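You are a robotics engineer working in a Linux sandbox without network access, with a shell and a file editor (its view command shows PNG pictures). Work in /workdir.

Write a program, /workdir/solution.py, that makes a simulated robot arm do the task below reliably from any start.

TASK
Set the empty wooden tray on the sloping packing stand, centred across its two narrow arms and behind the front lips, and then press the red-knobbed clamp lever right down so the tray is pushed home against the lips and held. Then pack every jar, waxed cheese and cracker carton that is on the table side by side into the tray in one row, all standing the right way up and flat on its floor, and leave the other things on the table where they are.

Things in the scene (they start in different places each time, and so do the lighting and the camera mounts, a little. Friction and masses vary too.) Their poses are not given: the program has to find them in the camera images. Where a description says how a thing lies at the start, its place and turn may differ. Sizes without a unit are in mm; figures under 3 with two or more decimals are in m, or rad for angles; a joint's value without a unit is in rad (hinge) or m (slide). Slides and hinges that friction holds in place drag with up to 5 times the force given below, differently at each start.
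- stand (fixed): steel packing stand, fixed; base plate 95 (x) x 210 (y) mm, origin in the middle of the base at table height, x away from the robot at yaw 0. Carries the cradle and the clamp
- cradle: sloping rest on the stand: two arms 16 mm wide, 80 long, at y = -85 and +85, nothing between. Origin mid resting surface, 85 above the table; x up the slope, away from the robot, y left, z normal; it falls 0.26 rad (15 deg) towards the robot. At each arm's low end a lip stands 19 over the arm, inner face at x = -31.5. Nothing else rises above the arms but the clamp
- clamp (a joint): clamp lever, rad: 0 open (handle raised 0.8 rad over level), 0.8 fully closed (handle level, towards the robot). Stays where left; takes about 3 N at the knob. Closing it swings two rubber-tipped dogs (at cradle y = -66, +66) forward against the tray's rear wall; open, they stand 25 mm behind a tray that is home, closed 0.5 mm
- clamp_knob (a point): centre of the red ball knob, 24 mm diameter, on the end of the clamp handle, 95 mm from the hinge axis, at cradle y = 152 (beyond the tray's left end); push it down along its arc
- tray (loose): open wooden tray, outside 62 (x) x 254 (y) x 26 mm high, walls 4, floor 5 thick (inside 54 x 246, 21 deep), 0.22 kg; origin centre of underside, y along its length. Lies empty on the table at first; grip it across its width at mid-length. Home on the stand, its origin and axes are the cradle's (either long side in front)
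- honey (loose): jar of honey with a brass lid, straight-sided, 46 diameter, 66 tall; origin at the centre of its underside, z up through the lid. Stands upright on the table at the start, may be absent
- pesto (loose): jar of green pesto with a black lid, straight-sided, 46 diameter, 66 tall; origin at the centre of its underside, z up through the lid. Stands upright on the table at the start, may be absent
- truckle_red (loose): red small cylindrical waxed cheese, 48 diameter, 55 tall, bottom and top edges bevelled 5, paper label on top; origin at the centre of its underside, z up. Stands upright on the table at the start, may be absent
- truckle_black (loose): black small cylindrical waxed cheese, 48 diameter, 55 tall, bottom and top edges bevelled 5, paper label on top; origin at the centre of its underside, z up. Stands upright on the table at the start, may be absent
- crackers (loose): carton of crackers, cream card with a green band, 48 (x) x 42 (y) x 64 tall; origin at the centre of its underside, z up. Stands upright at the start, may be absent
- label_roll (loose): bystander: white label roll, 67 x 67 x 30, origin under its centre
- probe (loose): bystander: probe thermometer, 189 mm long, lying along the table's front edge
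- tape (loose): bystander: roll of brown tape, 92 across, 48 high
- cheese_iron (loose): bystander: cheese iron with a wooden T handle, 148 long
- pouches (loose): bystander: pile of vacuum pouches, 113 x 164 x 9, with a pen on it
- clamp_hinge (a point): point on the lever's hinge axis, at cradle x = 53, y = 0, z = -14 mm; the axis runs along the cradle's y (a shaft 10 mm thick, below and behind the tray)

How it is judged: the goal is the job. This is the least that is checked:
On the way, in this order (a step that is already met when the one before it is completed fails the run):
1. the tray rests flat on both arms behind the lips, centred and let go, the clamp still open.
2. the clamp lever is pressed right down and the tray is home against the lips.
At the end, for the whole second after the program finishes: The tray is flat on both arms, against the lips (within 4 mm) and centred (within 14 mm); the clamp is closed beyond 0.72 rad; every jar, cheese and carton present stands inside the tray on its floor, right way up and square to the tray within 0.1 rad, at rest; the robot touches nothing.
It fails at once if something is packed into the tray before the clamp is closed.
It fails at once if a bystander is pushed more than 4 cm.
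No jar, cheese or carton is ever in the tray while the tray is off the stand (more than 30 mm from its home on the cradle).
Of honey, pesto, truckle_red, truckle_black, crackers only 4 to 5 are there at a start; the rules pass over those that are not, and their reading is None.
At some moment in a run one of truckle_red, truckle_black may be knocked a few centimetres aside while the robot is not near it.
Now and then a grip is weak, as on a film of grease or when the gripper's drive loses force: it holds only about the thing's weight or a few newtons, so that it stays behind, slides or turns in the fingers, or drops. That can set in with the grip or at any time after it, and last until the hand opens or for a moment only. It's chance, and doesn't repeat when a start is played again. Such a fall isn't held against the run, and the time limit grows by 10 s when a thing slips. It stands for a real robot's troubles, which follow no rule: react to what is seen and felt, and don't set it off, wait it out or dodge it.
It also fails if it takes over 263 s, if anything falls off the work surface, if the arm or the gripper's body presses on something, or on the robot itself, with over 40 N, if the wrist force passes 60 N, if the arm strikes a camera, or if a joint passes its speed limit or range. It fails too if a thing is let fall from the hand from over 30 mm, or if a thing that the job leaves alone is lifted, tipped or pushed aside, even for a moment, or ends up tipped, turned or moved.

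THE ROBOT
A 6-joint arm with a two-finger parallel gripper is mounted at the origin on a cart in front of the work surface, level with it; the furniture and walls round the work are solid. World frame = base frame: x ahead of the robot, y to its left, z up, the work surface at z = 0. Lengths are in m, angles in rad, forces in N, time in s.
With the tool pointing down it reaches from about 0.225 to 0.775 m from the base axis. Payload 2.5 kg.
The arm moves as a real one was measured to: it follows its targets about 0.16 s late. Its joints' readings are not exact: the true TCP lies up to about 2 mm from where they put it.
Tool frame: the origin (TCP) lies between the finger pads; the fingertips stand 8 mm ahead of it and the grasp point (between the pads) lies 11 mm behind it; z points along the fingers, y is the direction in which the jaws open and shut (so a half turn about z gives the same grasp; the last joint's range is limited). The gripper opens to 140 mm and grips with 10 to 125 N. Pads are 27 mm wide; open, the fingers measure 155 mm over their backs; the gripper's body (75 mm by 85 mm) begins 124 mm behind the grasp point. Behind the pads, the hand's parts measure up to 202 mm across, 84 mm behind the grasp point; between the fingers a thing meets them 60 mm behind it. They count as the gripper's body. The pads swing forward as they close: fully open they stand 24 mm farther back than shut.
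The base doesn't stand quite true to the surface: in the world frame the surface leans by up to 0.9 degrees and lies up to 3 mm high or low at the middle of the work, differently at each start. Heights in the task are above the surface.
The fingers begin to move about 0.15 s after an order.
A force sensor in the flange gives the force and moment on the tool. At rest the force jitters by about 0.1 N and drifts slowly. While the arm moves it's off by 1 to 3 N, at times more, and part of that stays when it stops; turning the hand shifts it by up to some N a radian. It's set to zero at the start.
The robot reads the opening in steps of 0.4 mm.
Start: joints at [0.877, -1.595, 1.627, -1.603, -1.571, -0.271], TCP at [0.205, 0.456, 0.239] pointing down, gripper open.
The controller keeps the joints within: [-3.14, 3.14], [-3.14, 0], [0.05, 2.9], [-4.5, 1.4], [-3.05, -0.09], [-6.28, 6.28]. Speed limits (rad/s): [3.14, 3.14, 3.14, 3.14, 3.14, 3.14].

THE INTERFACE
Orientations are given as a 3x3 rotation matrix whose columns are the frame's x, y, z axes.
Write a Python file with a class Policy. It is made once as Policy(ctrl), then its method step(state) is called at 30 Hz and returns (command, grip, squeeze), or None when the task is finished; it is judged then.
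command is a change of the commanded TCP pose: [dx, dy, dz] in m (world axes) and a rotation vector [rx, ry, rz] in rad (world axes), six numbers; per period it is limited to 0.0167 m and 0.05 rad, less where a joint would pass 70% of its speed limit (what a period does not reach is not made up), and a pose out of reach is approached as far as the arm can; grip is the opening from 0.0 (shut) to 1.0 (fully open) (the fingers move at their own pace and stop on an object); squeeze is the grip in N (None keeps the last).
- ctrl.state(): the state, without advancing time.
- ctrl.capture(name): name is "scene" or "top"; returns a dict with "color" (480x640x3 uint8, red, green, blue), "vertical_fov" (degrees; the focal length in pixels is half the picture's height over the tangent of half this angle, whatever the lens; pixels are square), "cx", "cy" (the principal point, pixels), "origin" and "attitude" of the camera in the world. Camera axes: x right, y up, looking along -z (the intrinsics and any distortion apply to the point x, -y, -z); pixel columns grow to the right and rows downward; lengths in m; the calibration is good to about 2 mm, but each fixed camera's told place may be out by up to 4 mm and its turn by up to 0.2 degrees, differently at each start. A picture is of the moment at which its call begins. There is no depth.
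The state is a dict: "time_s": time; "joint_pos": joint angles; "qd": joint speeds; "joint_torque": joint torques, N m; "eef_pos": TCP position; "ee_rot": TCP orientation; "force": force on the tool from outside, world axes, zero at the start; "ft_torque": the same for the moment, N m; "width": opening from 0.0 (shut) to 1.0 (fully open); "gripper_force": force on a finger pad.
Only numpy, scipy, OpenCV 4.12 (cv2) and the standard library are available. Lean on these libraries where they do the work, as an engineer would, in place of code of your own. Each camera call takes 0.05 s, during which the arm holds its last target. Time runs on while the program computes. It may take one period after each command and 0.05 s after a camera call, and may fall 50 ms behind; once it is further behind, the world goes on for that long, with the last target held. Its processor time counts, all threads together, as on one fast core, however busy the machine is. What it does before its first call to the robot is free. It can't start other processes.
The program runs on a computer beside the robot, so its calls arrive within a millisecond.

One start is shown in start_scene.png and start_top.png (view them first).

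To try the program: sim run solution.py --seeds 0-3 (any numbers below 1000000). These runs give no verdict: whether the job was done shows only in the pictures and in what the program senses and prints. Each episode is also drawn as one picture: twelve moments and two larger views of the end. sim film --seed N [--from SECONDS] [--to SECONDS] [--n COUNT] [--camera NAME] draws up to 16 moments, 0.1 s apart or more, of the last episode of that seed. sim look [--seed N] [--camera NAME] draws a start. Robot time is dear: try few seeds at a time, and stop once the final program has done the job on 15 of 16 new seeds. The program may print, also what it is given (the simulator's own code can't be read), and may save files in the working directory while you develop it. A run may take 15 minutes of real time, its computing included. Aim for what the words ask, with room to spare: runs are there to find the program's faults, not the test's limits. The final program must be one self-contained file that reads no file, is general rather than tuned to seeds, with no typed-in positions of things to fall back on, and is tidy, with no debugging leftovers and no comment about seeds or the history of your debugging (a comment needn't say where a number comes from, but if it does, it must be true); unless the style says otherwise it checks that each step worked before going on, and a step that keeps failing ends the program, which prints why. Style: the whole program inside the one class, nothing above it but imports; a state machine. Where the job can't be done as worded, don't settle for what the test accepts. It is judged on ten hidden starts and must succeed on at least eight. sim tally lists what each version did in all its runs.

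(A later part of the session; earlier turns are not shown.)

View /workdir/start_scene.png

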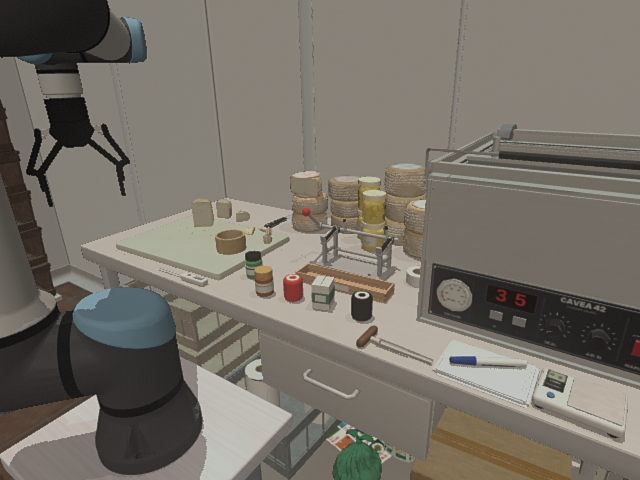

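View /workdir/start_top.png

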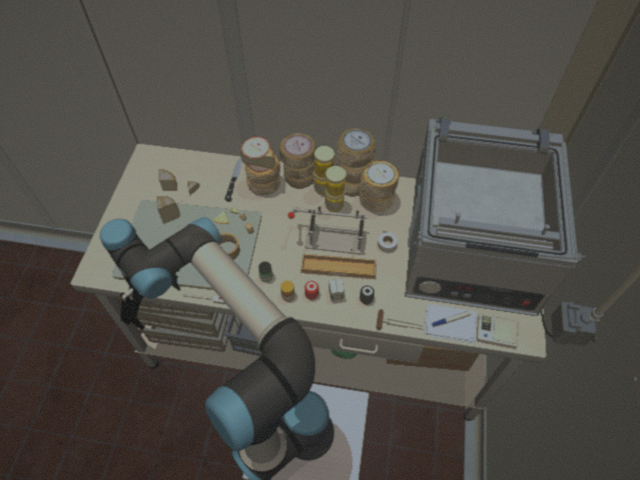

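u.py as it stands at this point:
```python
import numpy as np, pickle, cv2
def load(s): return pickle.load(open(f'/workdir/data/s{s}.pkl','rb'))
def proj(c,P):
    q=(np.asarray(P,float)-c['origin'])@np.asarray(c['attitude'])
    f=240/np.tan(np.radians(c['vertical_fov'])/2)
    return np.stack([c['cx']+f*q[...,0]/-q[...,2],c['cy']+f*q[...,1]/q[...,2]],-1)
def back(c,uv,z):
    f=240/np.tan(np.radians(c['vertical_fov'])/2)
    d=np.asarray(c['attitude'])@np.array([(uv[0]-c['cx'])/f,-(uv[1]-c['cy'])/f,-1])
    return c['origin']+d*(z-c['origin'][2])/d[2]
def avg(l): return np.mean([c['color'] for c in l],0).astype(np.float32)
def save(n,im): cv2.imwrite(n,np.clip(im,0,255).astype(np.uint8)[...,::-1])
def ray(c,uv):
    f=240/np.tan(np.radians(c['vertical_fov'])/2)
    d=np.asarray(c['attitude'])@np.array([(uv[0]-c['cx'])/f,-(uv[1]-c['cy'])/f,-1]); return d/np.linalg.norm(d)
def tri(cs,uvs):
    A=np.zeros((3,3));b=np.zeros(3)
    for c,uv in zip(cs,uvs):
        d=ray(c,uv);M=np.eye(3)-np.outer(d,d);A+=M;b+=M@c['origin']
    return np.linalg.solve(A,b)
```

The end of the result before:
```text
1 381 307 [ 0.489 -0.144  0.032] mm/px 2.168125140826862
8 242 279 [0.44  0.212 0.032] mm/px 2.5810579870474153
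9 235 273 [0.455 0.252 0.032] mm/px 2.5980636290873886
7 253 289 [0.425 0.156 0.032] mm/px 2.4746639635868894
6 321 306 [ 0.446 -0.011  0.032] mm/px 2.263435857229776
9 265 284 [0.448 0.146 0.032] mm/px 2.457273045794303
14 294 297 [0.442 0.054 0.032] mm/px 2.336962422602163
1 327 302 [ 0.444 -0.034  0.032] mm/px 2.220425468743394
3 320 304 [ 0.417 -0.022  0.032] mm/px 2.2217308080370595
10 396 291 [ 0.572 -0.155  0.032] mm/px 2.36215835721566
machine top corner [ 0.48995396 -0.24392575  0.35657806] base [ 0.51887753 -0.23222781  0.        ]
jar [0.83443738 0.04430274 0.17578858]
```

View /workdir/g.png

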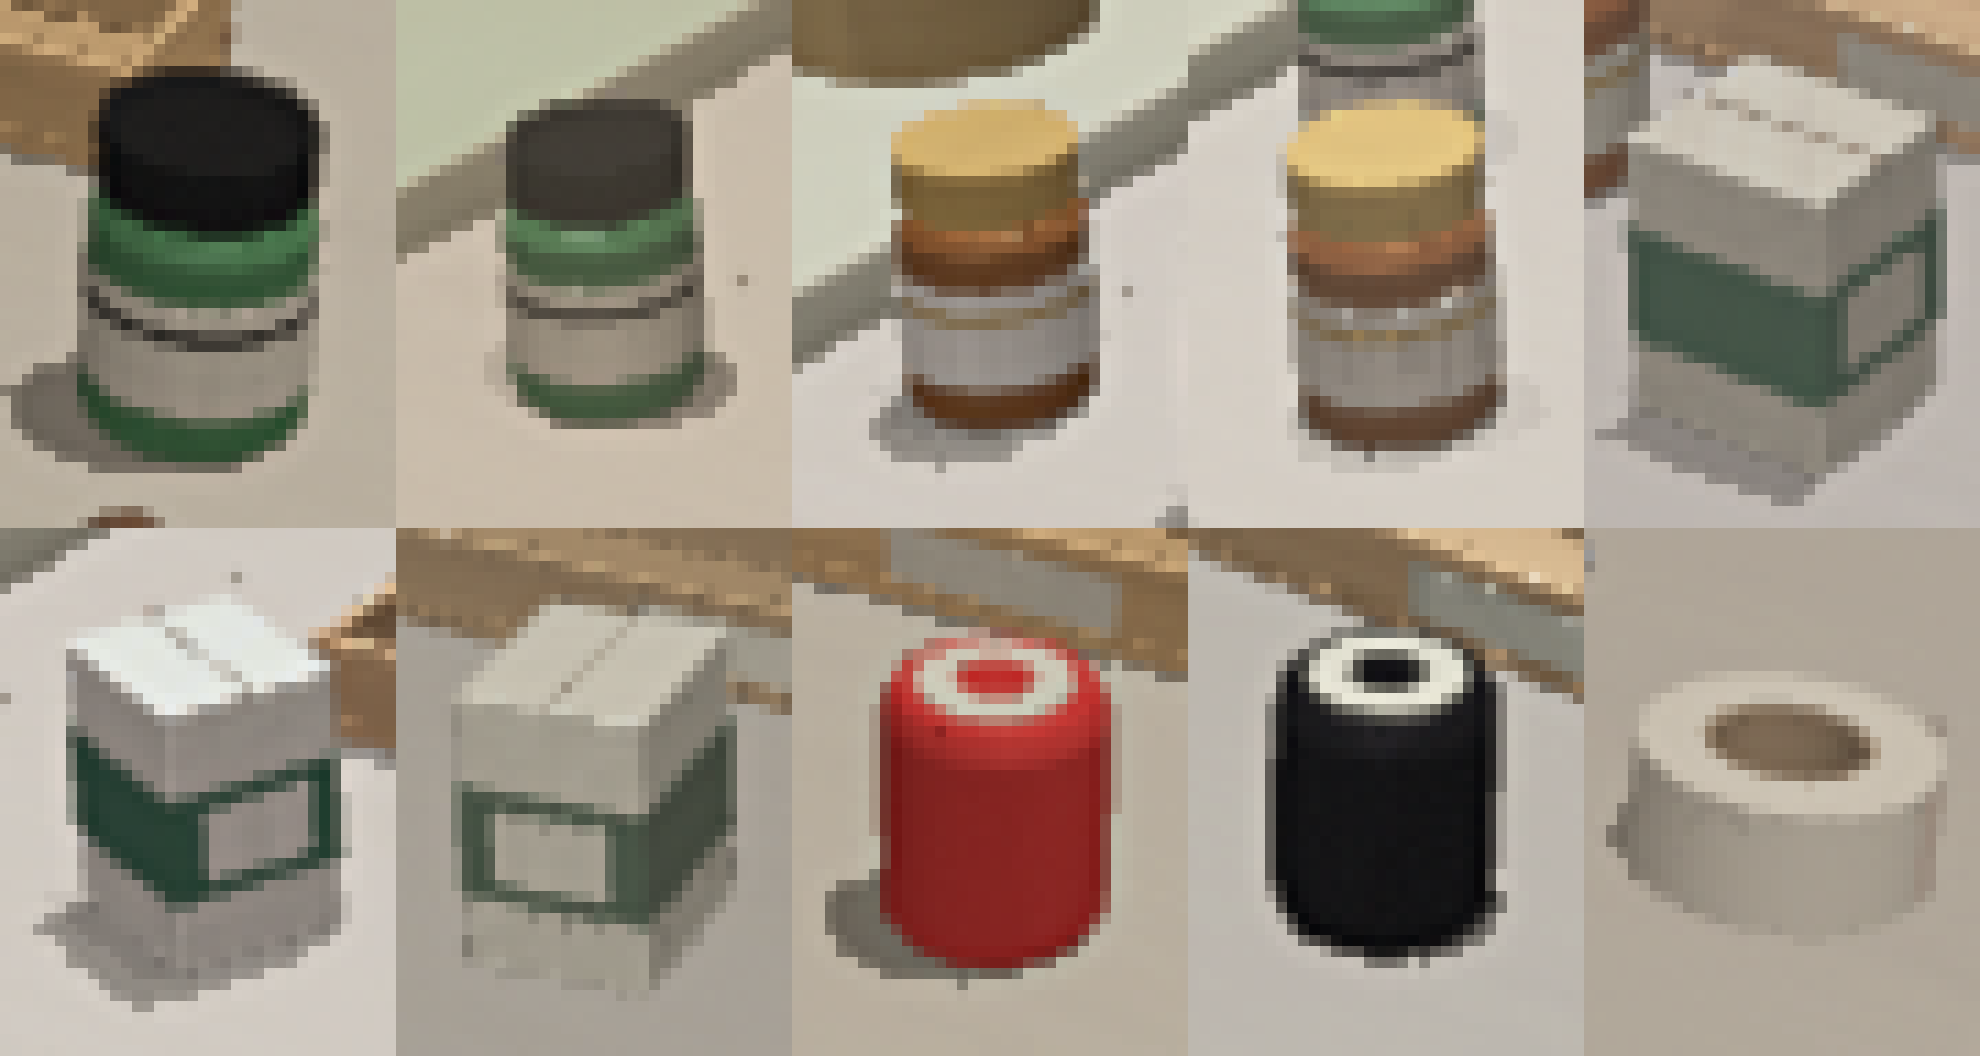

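```bash
cd /workdir; cat > p_head.py <<'E'
import itertools

import cv2
import numpy as np
from scipy.spatial.transform import RigidTransform, Rotation
from scipy.stats import qmc


class Policy:
    CAMERAS = ("scene", "top")
    GOODS = ("crackers", "honey", "pesto", "truckle_red", "truckle_black")
    BENCH = ((0.36, 0.80), (-0.21, 0.31))
    COLOURS = {
        "red": ((0.45, 0.42, 0.02), (0.30, 0.20, 0.08)),
        "dark": ((0.15, 0.0, 0.0), (0.16, 0.05, 0.05)),
        "pale": ((0.90, 0.0, 0.02), (0.35, 0.05, 0.05)),
        "basil": ((0.35, -0.11, 0.10), (0.18, 0.06, 0.06)),
        "band": ((0.33, -0.09, 0.04), (0.15, 0.05, 0.04)),
        "amber": ((0.40, 0.15, 0.12), (0.18, 0.07, 0.08)),
        "brass": ((0.70, 0.08, 0.28), (0.30, 0.05, 0.14)),
        "wood": ((0.70, 0.10, 0.15), (0.30, 0.05, 0.07)),
        "white": ((1.20, 0.0, 0.0), (0.12, 0.05, 0.05)),
        "core": ((0.55, 0.04, 0.07), (0.17, 0.04, 0.05)),
    }
    def __init__(s): s.models=s._build_models(); s.camera_fix={n:np.eye(4) for n in s.CAMERAS}; s.white={}; s.rng=np.random.default_rng(0)
E
cat > p_vis.py <<'E'
    # ------------------------------------------------------------------ geometry

    @staticmethod
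    def _pose(x=0.0, y=0.0, z=0.0, yaw=0.0, pitch=0.0, roll=0.0):
        """A 4x4 pose, or a stack of them when given arrays."""
        values = np.stack(np.broadcast_arrays(x, y, z, yaw, pitch, roll), -1).astype(float)
        pose = np.tile(np.eye(4), values.shape[:-1] + (1, 1))
        pose[..., :3, :3] = Rotation.from_euler("ZYX", values[..., 3:]).as_matrix()
        pose[..., :3, 3] = values[..., :3]
        return pose

    def _pose_grid(self, *axes):
        """The poses for every combination of the given x, y, z, yaw, pitch and roll values."""
        return self._pose(*(a.ravel() for a in np.meshgrid(*axes)))

    def _bench_grid(self, step, *axes):
        return self._pose_grid(*(np.arange(*span, step) for span in self.BENCH), *axes)

    @staticmethod
    def _apply(pose, points):
        return np.asarray(points) @ pose[:3, :3].T + pose[:3, 3]

    @staticmethod
    def _yaw(pose):
        return np.arctan2(-pose[0, 1], pose[1, 1])

    # -------------------------------------------------------------------- models

    def _solid(self, profile, half=None):
        """A turned solid, or a box with the given half sizes, from (radius, z, colour) rows in mm.

        It consists of coloured surface points, and of edge points that carry their tangent and
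        the normals of the two facets they join. "Drawn" edges are creases and colour borders;
        the others show only where they form the outline.
        """
        if half is None:
            turn = np.linspace(0, 2 * np.pi, 32, endpoint=False)
            outline = np.c_[np.cos(turn), np.sin(turn)]
        else:
            outline = np.array([(1, -1), (1, 1), (-1, 1), (-1, -1)]) * half
        colours = np.array([row[2] for row in profile[:-1]])
        left = np.array([np.c_[r * outline, np.full(len(outline), z)] for r, z, _ in profile]) / 1000
        right = np.roll(left, -1, 1)
        normals = np.cross(right[1:] - left[:-1], left[1:] - right[:-1])
        areas = np.linalg.norm(normals, axis=2)
        normals /= areas[..., None]

        pick, along, up = qmc.Halton(3, scramble=False).random(300).T
        i, j = np.unravel_index(np.searchsorted(np.cumsum(areas), pick * areas.sum()), areas.shape)
        low, high = (left[k, j] + along[:, None] * (right - left)[k, j] for k in (i, i + 1))
        model = {"points": low + up[:, None] * (high - low), "normals": normals[i, j],
                 "colours": colours[i], "bounds": np.array([left.min((0, 1)), left.max((0, 1))])}

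        edges, drawn = [], []
        for i, j in np.ndindex(areas.shape):
            sides = [(left[i + 1, j], normals[i, j - 1], False)]
            if i:
                sides.append((right[i, j], normals[i - 1, j], colours[i] != colours[i - 1]))
            for end, other, border in sides:
                run = end - left[i, j]
                length = np.linalg.norm(run)
                count = max(1, round(length / 0.003))
                for k in range(count):
                    edges.append((left[i, j] + run * (k + 0.5) / count, run / length, normals[i, j], other))
                    drawn.append(border or normals[i, j] @ other < 0.5)
        return {**model, "edges": np.array(edges), "drawn": np.array(drawn), "cue": "rgb"}

    def _block(self, half, bottom, top, colour, cue):
        """A plain box, matched by its outline alone in the picture called cue."""
        model = self._solid([(0, bottom, colour), (1, bottom, colour), (1, top, colour), (0, top, "")], half)
        return {**model, "drawn": np.zeros_like(model["drawn"]), "cue": cue}

    def _build_models(self):
        models = {}
        for name, filling, lid in (("honey", "amber", "brass"), ("pesto", "basil", "dark")):
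            models[name] = self._solid([
                (0, 0, filling), (20, 0, filling), (23, 3, filling), (23, 9, "pale"), (23, 35, filling),
                (23, 46, filling), (22, 53, lid), (22, 66, lid), (0, 66, "")])
        for name, wax in (("truckle_red", "red"), ("truckle_black", "dark")):
            models[name] = self._solid([
                (0, 0, wax), (19, 0, wax), (24, 5, wax), (24, 50, wax), (19, 55, wax), (17, 55, "pale"),
                (8, 55, wax), (0, 55, "")])
        carton = models["crackers"] = self._solid([
            (0, 0, "pale"), (1, 0, "pale"), (1, 19, "band"), (1, 45, "pale"), (1, 64, "pale"),
            (0, 64, "")], (24, 21))
        labels = (np.abs(carton["points"] - (0, 0, 0.032))[:, 1:] < (0.014, 0.009)).all(1)
        carton["colours"][labels] = "pale"
        models["label_roll"] = self._solid([
            (0, 0, "pale"), (33.5, 0, "pale"), (33.5, 30, "white"), (18, 30, "core"), (0, 30, "")])
        models["knob"] = self._solid([(12 * np.sin(a), -12 * np.cos(a), "red") for a in np.linspace(0, np.pi, 13)])
        models["tray"] = self._block((31, 127), 0, 26, "wood", "warmth")
        tips = models["fingertips"] = self._block((12, 7.5), -30, 8, "dark", "darkness")
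        free_end = tips["edges"][:, 0, 2] > -0.025
        tips.update(edges=tips["edges"][free_end], drawn=tips["drawn"][free_end])
        pads = np.array(list(itertools.product(
            np.linspace(-0.015, 0.035, 8), (-0.09, -0.085, -0.08, 0.08, 0.085, 0.09), [0.0])))
        models["cradle"] = {"points": pads, "normals": np.tile((0.0, 0.0, 1.0), (len(pads), 1)),
                            "colours": np.full(len(pads), "dark")}
        return models

    # -------------------------------------------------------------------- vision

    def _view(self, name, shots):
        """A camera's averaged picture, with colours relative to the table's, and its corrected pose."""
        shot = shots[0]
        pose = np.eye(4)
        pose[:3, :3], pose[:3, 3] = np.asarray(shot["attitude"]) * (1, -1, -1), shot["origin"]
        pose = self.camera_fix[name] @ pose
        focal = shot["color"].shape[0] / 2 / np.tan(np.radians(shot["vertical_fov"]) / 2)
        lens = np.array([(focal, 0, shot["cx"]), (0, focal, shot["cy"]), (0, 0, 1)])
        view = {"eye": pose[:3, 3], "matrix": lens @ np.linalg.inv(pose)[:3]}
        rgb = np.mean([s["color"] for s in shots], 0, dtype=np.float32)
        if name not in self.white:
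            table = self._project(view, self._bench_grid(0.01)[None, :, :3, 3])
            self.white[name] = np.percentile(self._sample(rgb, table)[0], 65, axis=0)
        rgb /= self.white[name]
        r, g, b = cv2.split(rgb)
        light = (r + g + b) / 3
        view.update(rgb=rgb, warmth=r - b, darkness=-light,
                    tint=cv2.merge([light, (r - g) / (r + g + 0.25), (g - b) / (g + b + 0.25)]))
        return view

    def _project(self, view, points):
        rays = self._apply(view["matrix"], points)
        return rays[..., :2] / rays[..., 2:]

    @staticmethod
    def _sample(image, pixels, mode=cv2.INTER_LINEAR):
        return cv2.remap(image, pixels.astype(np.float32), None, mode, borderMode=cv2.BORDER_REPLICATE)

    def _score(self, name, poses, views, above=-1.0):
        """How well each pose puts all the model's colours where the pictures show them, 0 to 1.

        Points lower on the model than `above` are taken to be hidden.
        """
        model = self.models[name]
        used = np.flatnonzero(model["points"][:, 2] > above)[:120 if len(poses) > 500 else None]
        points, normals = (model[key][used].astype(np.float32) for key in ("points", "normals"))
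        colours = model["colours"][used]
        groups = (colours[:, None] == np.unique(colours)).astype(np.float32)
        mean, spread = np.array([self.COLOURS[c] for c in colours], np.float32).transpose(1, 0, 2)
        homogeneous = np.c_[points, np.ones(len(points), np.float32)].T
        scores = []
        for batch in np.array_split(poses, len(poses) // 500 + 1):
            matched, shown = 0.1, 0.2
            for view in views:
                eye = np.einsum("bi,bij->bj", view["eye"] - batch[:, :3, 3], batch[:, :3, :3])
                eye /= np.linalg.norm(eye, axis=1, keepdims=True)
                facing = np.maximum(eye.astype(np.float32) @ normals.T, 0)
                u, v, w = (view["matrix"] @ batch).astype(np.float32).transpose(1, 0, 2) @ homogeneous
                error = (cv2.remap(view["tint"], u / w, v / w, cv2.INTER_LINEAR) - mean) / spread
                likeness = np.exp(np.square(error) @ np.full(3, -0.5, np.float32))
                matched = matched + (facing * likeness) @ groups
                shown = shown + facing @ groups
            weight = np.sqrt(shown)
            scores.append(np.exp((weight * np.log(matched / shown)).sum(1) / weight.sum(1)))
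        return np.concatenate(scores)

    def _search(self, name, poses, views, turn=(0, 0, 0), above=-1.0):
        """The best of the poses after a shrinking random search round the leaders: (score, pose)."""
        scores = self._score(name, poses, views, above)
        centre = self.models[name]["points"].mean(0)
        for scale in (1.0, 0.7, 0.5, 0.35, 0.2):
            leaders = poses[np.argsort(scores)[-8:]]
            poses = np.repeat(leaders, 20, 0)
            noise = scale * self.rng.normal(size=(len(poses), 6)) * (0.004, 0.004, 0.002, *turn)
            turned = Rotation.from_rotvec(noise[:, 3:]).as_matrix() @ poses[:, :3, :3]
            poses[:, :3, 3] += noise[:, :3] + (poses[:, :3, :3] - turned) @ centre
            poses[:, :3, :3] = turned
            poses = np.concatenate([leaders, poses])
            scores = self._score(name, poses, views, above)
        return scores.max(), poses[scores.argmax()]

    def _unhidden(self, points, eye, blockers):
        """Which points the eye sees past the bounding boxes of the (name, pose) blockers."""
        clear = np.ones(len(points), bool)
        for name, pose in blockers:
            inverse = np.linalg.inv(pose)
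            start = self._apply(inverse, points)
            cuts = (self.models[name]["bounds"][:, None] - start) / (self._apply(inverse, eye) - start)
            clear &= np.maximum(cuts.min(0).max(1), 0) > cuts.max(0).min(1)
        return clear

    def _edge_offsets(self, name, pose, view, reach, blockers):
        """The visible edge points, their normals in the picture, how many pixels along those
        the picture's edges lie, and a weight for each."""
        model = self.models[name]
        points, tangents, first, second = (model["edges"] @ pose[:3, :3].T).transpose(1, 0, 2)
        points = points + pose[:3, 3]
        front = [np.einsum("ij,ij->i", view["eye"] - points, n) > 0 for n in (first, second)]
        seen = np.where(model["drawn"], front[0] | front[1], front[0] ^ front[1])
        points, tangents, outward = points[seen], tangents[seen], (first + second)[seen]
        pixels = self._project(view, points)
        across = (self._project(view, points + 1e-3 * tangents) - pixels)[:, ::-1] * (1, -1)
        across /= np.linalg.norm(across, axis=1, keepdims=True)
        across[np.einsum("ij,ij->i", self._project(view, points + 1e-3 * outward) - pixels, across) < 0] *= -1

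        steps = np.arange(-reach - 0.75, reach + 0.76, 0.125)
        strip = self._sample(view[model["cue"]], pixels[:, None] + steps[:, None] * across[:, None], cv2.INTER_CUBIC)
        contrast = strip[:, :-12] - strip[:, 12:]
        if contrast.ndim == 3:
            contrast = np.sqrt(np.square(contrast).mean(2))
        middle, steps = contrast[:, 1:-1], steps[7:-7]
        peaks = np.maximum(middle, 0) * (middle >= contrast[:, :-2]) * (middle >= contrast[:, 2:])
        best = (peaks * np.exp(-np.square(steps / reach))).argmax(1)
        weight = np.clip((peaks[np.arange(len(best)), best] - 0.03) / 0.15, 0, 1)
        return points, across, steps[best], weight * self._unhidden(points, view["eye"], blockers)

    def _align(self, name, sightings, pivot, leeway, reaches, blockers=()):
        """The rigid motion that best lays the model's edges on those in the (pose, view) sightings.

        `leeway` is the expected size of the shift and of the turn about the pivot, in world axes.
        """
        twist, motion = np.zeros(6), np.eye(4)
        for reach in reaches:
            rows, targets = [np.diag(1 / np.array(leeway))], [-twist / leeway]
            for pose, view in sightings:
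                points, across, offset, weight = self._edge_offsets(name, motion @ pose, view, reach, blockers)
                moved = self._project(view, points[:, None] + 1e-4 * np.eye(3)) - self._project(view, points)[:, None]
                slope = np.einsum("ijk,ik->ij", moved, across) / 1e-4
                root = np.sqrt(weight / (1 + np.square(offset / (0.35 * reach))))
                rows.append(np.c_[slope, np.cross(points - pivot, slope)] * root[:, None])
                targets.append(offset * root)
            twist += np.linalg.lstsq(np.vstack(rows), np.concatenate(targets), rcond=None)[0]
            motion[:3, :3] = Rotation.from_rotvec(twist[3:]).as_matrix()
            motion[:3, 3] = pivot + twist[:3] - motion[:3, :3] @ pivot
        return motion

    def _refine(self, name, pose, views, turn, shift=(0.005, 0.005, 0.005), blockers=()):
        pivot = self._apply(pose, self.models[name]["bounds"].mean(0))
        leeway = np.maximum((*shift, *turn), 1e-5)
        return self._align(name, [(pose, v) for v in views], pivot, leeway, (2.5, 2, 1.5, 1.5, 1.5), blockers) @ pose
E
cat p_head.py p_vis.py > pv.py
cat > t1.py <<'E'
import os;os.environ['OPENBLAS_NUM_THREADS']='1'
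from u import *
import pv,time,collections
cv2.setNumThreads(1)
np.set_printoptions(precision=3,suppress=True,linewidth=200)
stats=collections.defaultdict(list);T=[]
def draw(P,view,found,ctr,w,h,k):
    u,v=P._project(view,np.array(ctr)).astype(int);u-=w//2;v-=h//2
    im=cv2.resize(view['rgb'][v:v+h,u:u+w]*180,None,fx=k,fy=k,interpolation=cv2.INTER_CUBIC)
    for n,p in found.items():
        pts,a,o,wt=P._edge_offsets(n,p,view,1.5,[])
        for q in (P._project(view,pts)-(u,v)+.5)*k: cv2.circle(im,(int(q[0]),int(q[1])),0,(0,255,255),-1)
    return im
if __name__=='__main__':
  for s in range(16):
    d=load(s);P=pv.Policy();V=[P._view(n,d[n]) for n in P.CAMERAS];F={};o=f'{s:2d} ';t=time.time()
    for n in P.GOODS+('label_roll','tray','knob'):
        yaw={'crackers':np.arange(0,np.pi,np.pi/6),'tray':np.arange(-.6,.61,.15)}.get(n,0)
        turn=(0,0,{'crackers':.2,'tray':.05}.get(n,0))
        sc,p=P._search(n,P._bench_grid(.01,.153 if n=='knob' else 0,yaw),V,turn)
        o+=f'| {n[-5:]} {sc:.2f} '
        if sc>.35:
            q=P._refine(n,p,V,turn);F[n]=q;o+='z%4.1f d%.1f '%(q[2,3]*1e3,np.linalg.norm(q[:3,3]-p[:3,3])*1e3)
            if turn[2]:o+='%.2f '%(P._yaw(q)-P._yaw(p))
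            if sc>.5:
              m=P.models[n]
              for vi,v in enumerate(V):
                W=P._apply(q,m['points']);e=v['eye']-q[:3,3];f=m['normals']@q[:3,:3].T@e/np.linalg.norm(e)>.35
                c=P._sample(v['tint'],P._project(v,W)[None])[0]
                for col in np.unique(m['colours'][f]): stats[(col,n,vi)].append(np.median(c[f&(m['colours']==col)],0))
    print(o,'%.2f'%(time.time()-t))
    T.append(draw(P,V[0],F,[.5,.02,.04],200,110,5))
  for k in sorted(stats): print(*k,np.min(stats[k],0),np.median(stats[k],0),np.max(stats[k],0))
  save('g.png',np.vstack([np.hstack([T[a],T[b]]) for a,b in((1,3),(6,9),(14,15))]))
E
python3 t1.py
```

View /workdir/g.png

```text
 0 | ckers 0.73 z-1.6 d3.5 0.01 | honey 0.59 z 6.3 d2.0 | pesto 0.55 z 7.8 d4.2 | e_red 0.56 z 4.1 d3.0 | black 0.55 z 2.0 d1.1 | _roll 0.67 z-0.9 d2.9 | tray 0.62 z 1.6 d4.0 0.02 | knob 0.64 z155.7 d1.1  0.83
 1 | ckers 0.57 z-1.6 d1.8 0.05 | honey 0.54 z-1.9 d2.0 | pesto 0.51 z 2.3 d3.2 | e_red 0.55 z 4.8 d3.2 | black 0.62 z-2.9 d3.0 | _roll 0.65 z-0.9 d3.6 | tray 0.65 z 2.6 d5.5 0.03 | knob 0.65 z144.6 d1.9  0.81
 2 | ckers 0.61 z-5.1 d1.1 -0.02 | honey 0.55 z 2.6 d5.4 | pesto 0.18 | e_red 0.54 z-1.7 d2.7 | black 0.65 z-4.9 d3.2 | _roll 0.71 z-7.4 d2.0 | tray 0.59 z-9.6 d6.7 0.02 | knob 0.60 z147.1 d1.5  0.95
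 3 | ckers 0.62 z-3.1 d1.8 0.07 | honey 0.61 z 1.1 d1.8 | pesto 0.49 z-2.3 d3.8 | e_red 0.60 z-3.0 d1.4 | black 0.63 z-2.9 d0.7 | _roll 0.64 z-1.9 d4.8 | tray 0.59 z-2.7 d5.9 0.02 | knob 0.69 z148.0 d1.7  0.99
 4 | ckers 0.55 z 8.0 d1.0 0.13 | honey 0.57 z 9.9 d2.4 | pesto 0.53 z 8.8 d10.3 | e_red 0.52 z-8.4 d1.0 | black 0.46 z-2.7 d3.4 | _roll 0.40 z 8.9 d8.1 | tray 0.56 z 6.2 d12.3 -0.04 | knob 0.65 z152.5 d1.1  0.93
 5 | ckers 0.57 z 2.0 d7.0 0.03 | honey 0.47 z 4.2 d2.6 | pesto 0.52 z 3.2 d3.0 | e_red 0.55 z-10.2 d2.9 | black 0.59 z-0.2 d7.0 | _roll 0.34 | tray 0.46 z 1.2 d9.1 -0.02 | knob 0.67 z149.2 d1.0  0.96
 6 | ckers 0.75 z 5.8 d2.2 -0.01 | honey 0.65 z 9.1 d5.1 | pesto 0.22 | e_red 0.57 z-2.7 d6.4 | black 0.53 z 6.5 d2.5 | _roll 0.48 z 4.2 d5.5 | tray 0.46 z 4.4 d9.4 -0.08 | knob 0.70 z150.7 d0.6  0.98
 7 | ckers 0.61 z-6.3 d3.5 0.04 | honey 0.54 z-1.1 d1.7 | pesto 0.46 z-0.6 d3.7 | e_red 0.54 z-5.7 d0.6 | black 0.56 z-7.9 d1.8 | _roll 0.47 z-8.1 d3.2 | tray 0.52 z-5.3 d2.8 0.03 | knob 0.67 z148.5 d1.2  1.01
 8 | ckers 0.69 z 5.4 d2.2 -0.04 | honey 0.37 z-10.1 d1.8 | pesto 0.53 z 6.1 d3.7 | e_red 0.59 z 5.8 d2.5 | black 0.51 z 4.4 d0.5 | _roll 0.48 z 6.3 d1.8 | tray 0.39 z 4.8 d7.8 -0.03 | knob 0.64 z148.0 d1.2  1.04
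 9 | ckers 0.50 z-2.0 d2.6 -0.18 | honey 0.57 z 6.3 d5.0 | pesto 0.50 z 5.2 d6.2 | e_red 0.50 z 2.2 d2.0 | black 0.52 z 0.2 d1.6 | _roll 0.46 z-1.9 d1.0 | tray 0.55 z-3.0 d5.0 0.03 | knob 0.63 z146.9 d1.6  1.01
10 | ckers 0.68 z 6.5 d1.2 0.00 | honey 0.63 z 6.6 d1.7 | pesto 0.26 | e_red 0.55 z 6.3 d0.9 | black 0.37 z 6.7 d3.4 | _roll 0.77 z 4.1 d4.7 | tray 0.63 z 6.0 d6.0 0.02 | knob 0.66 z156.1 d0.6  0.95
11 | ckers 0.42 z 8.2 d3.6 0.16 | honey 0.63 z-1.0 d2.3 | pesto 0.54 z-2.8 d1.3 | e_red 0.49 z-4.0 d4.8 | black 0.65 z-3.3 d1.2 | _roll 0.61 z-0.7 d3.7 | tray 0.73 z-2.1 d5.5 0.03 | knob 0.75 z146.1 d0.9  0.97
12 | ckers 0.59 z-4.7 d5.8 -0.06 | honey 0.54 z 0.4 d3.6 | pesto 0.20 | e_red 0.61 z-2.6 d0.4 | black 0.63 z-3.4 d1.2 | _roll 0.48 z 2.1 d1.0 | tray 0.62 z-1.6 d10.7 -0.01 | knob 0.67 z150.8 d1.2  0.89
13 | ckers 0.59 z 1.5 d2.2 -0.01 | honey 0.63 z 3.2 d3.6 | pesto 0.50 z 4.6 d9.2 | e_red 0.56 z 1.2 d3.6 | black 0.60 z 2.0 d2.9 | _roll 0.51 z-1.5 d2.8 | tray 0.62 z-3.4 d3.8 0.04 | knob 0.72 z148.0 d0.7  1.07
14 | ckers 0.64 z-2.0 d6.1 0.05 | honey 0.35 | pesto 0.45 z 1.3 d5.4 | e_red 0.51 z-7.0 d4.6 | black 0.48 z-0.1 d5.8 | _roll 0.62 z 3.4 d2.1 | tray 0.62 z 3.2 d2.7 0.03 | knob 0.58 z153.5 d1.2  0.97
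15 | ckers 0.48 z-2.8 d3.6 0.02 | honey 0.61 z-5.1 d4.7 | pesto 0.49 z-7.5 d6.5 | e_red 0.47 z 4.3 d4.1 | black 0.48 z-4.5 d1.9 | _roll 0.42 z-5.9 d1.0 | tray 0.54 z-2.1 d2.1 0.05 | knob 0.68 z151.8 d2.1  0.99
amber honey 0 [0.304 0.092 0.084] [0.407 0.132 0.157] [0.509 0.172 0.187]
amber honey 1 [0.366 0.009 0.01 ] [0.469 0.079 0.087] [0.551 0.108 0.149]
band crackers 0 [ 0.268 -0.181  0.004] [ 0.379 -0.093  0.053] [ 0.633 -0.001  0.083]
band crackers 1 [ 0.258 -0.111 -0.   ] [ 0.415 -0.062  0.033] [0.998 0.002 0.051]
basil pesto 0 [ 0.343 -0.182  0.081] [ 0.402 -0.154  0.105] [ 0.497 -0.096  0.118]
basil pesto 1 [ 0.357 -0.147  0.007] [ 0.391 -0.087  0.064] [ 0.442 -0.016  0.088]
brass honey 0 [0.772 0.049 0.152] [0.82  0.065 0.171] [0.884 0.084 0.196]
brass honey 1 [0.679 0.071 0.281] [0.751 0.095 0.355] [0.798 0.119 0.393]
core label_roll 0 [ 0.425 -0.    -0.002] [0.584 0.037 0.047] [0.742 0.052 0.067]
core label_roll 1 [0.452 0.016 0.019] [0.57  0.022 0.03 ] [0.675 0.035 0.049]
dark pesto 0 [ 0.17  -0.005 -0.032] [ 0.199  0.001 -0.018] [0.353 0.007 0.014]
dark pesto 1 [ 0.194 -0.024 -0.037] [ 0.204 -0.008 -0.028] [ 0.258  0.014 -0.018]
dark truckle_black 0 [ 0.075 -0.011 -0.028] [ 0.114 -0.001 -0.018] [0.323 0.015 0.015]
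dark truckle_black 1 [ 0.2   -0.011 -0.022] [ 0.264 -0.004 -0.009] [0.377 0.002 0.002]
pale crackers 0 [ 0.694 -0.014  0.   ] [ 0.913 -0.001  0.007] [0.999 0.009 0.02 ]
pale crackers 1 [ 0.748 -0.027 -0.028] [ 0.986 -0.01   0.005] [1.104 0.007 0.029]
pale honey 0 [ 0.549 -0.005  0.004] [0.657 0.006 0.015] [0.815 0.015 0.029]
pale honey 1 [0.421 0.01  0.003] [0.543 0.019 0.026] [0.641 0.04  0.046]
pale label_roll 0 [ 0.588 -0.002  0.   ] [ 0.708 -0.001  0.004] [0.908 0.002 0.006]
pale label_roll 1 [ 0.633 -0.007 -0.001] [ 0.687 -0.004  0.001] [ 0.795 -0.003  0.003]
pale pesto 0 [ 0.542 -0.006 -0.   ] [0.65  0.003 0.012] [0.767 0.02  0.022]
pale pesto 1 [ 0.408 -0.025  0.003] [ 0.464 -0.019  0.014] [0.565 0.017 0.031]
pale truckle_black 0 [ 0.921 -0.029 -0.004] [ 0.98  -0.008  0.006] [1.077 0.007 0.017]
pale truckle_black 1 [ 0.699 -0.04  -0.037] [ 0.894 -0.019  0.002] [1.007 0.008 0.03 ]
pale truckle_red 0 [ 0.736 -0.001 -0.012] [0.997 0.032 0.007] [1.092 0.057 0.019]
pale truckle_red 1 [ 0.822 -0.001 -0.03 ] [0.957 0.056 0.005] [1.064 0.15  0.033]
red knob 0 [ 0.326  0.274 -0.001] [0.415 0.351 0.008] [0.575 0.435 0.016]
red knob 1 [0.452 0.187 0.002] [0.545 0.305 0.009] [0.631 0.398 0.016]
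red truckle_red 0 [ 0.247  0.253 -0.002] [0.421 0.309 0.01 ] [0.545 0.44  0.015]
red truckle_red 1 [ 0.313  0.129 -0.003] [0.497 0.286 0.007] [0.929 0.452 0.022]
white label_roll 0 [ 0.554 -0.005 -0.001] [ 0.933 -0.001  0.   ] [1.159 0.    0.002]
white label_roll 1 [ 1.126 -0.004  0.004] [ 1.152 -0.003  0.006] [ 1.172 -0.     0.008]
wood tray 0 [0.416 0.057 0.07 ] [0.579 0.068 0.096] [0.687 0.084 0.108]
wood tray 1 [0.653 0.075 0.128] [0.768 0.088 0.154] [0.887 0.104 0.174]
```

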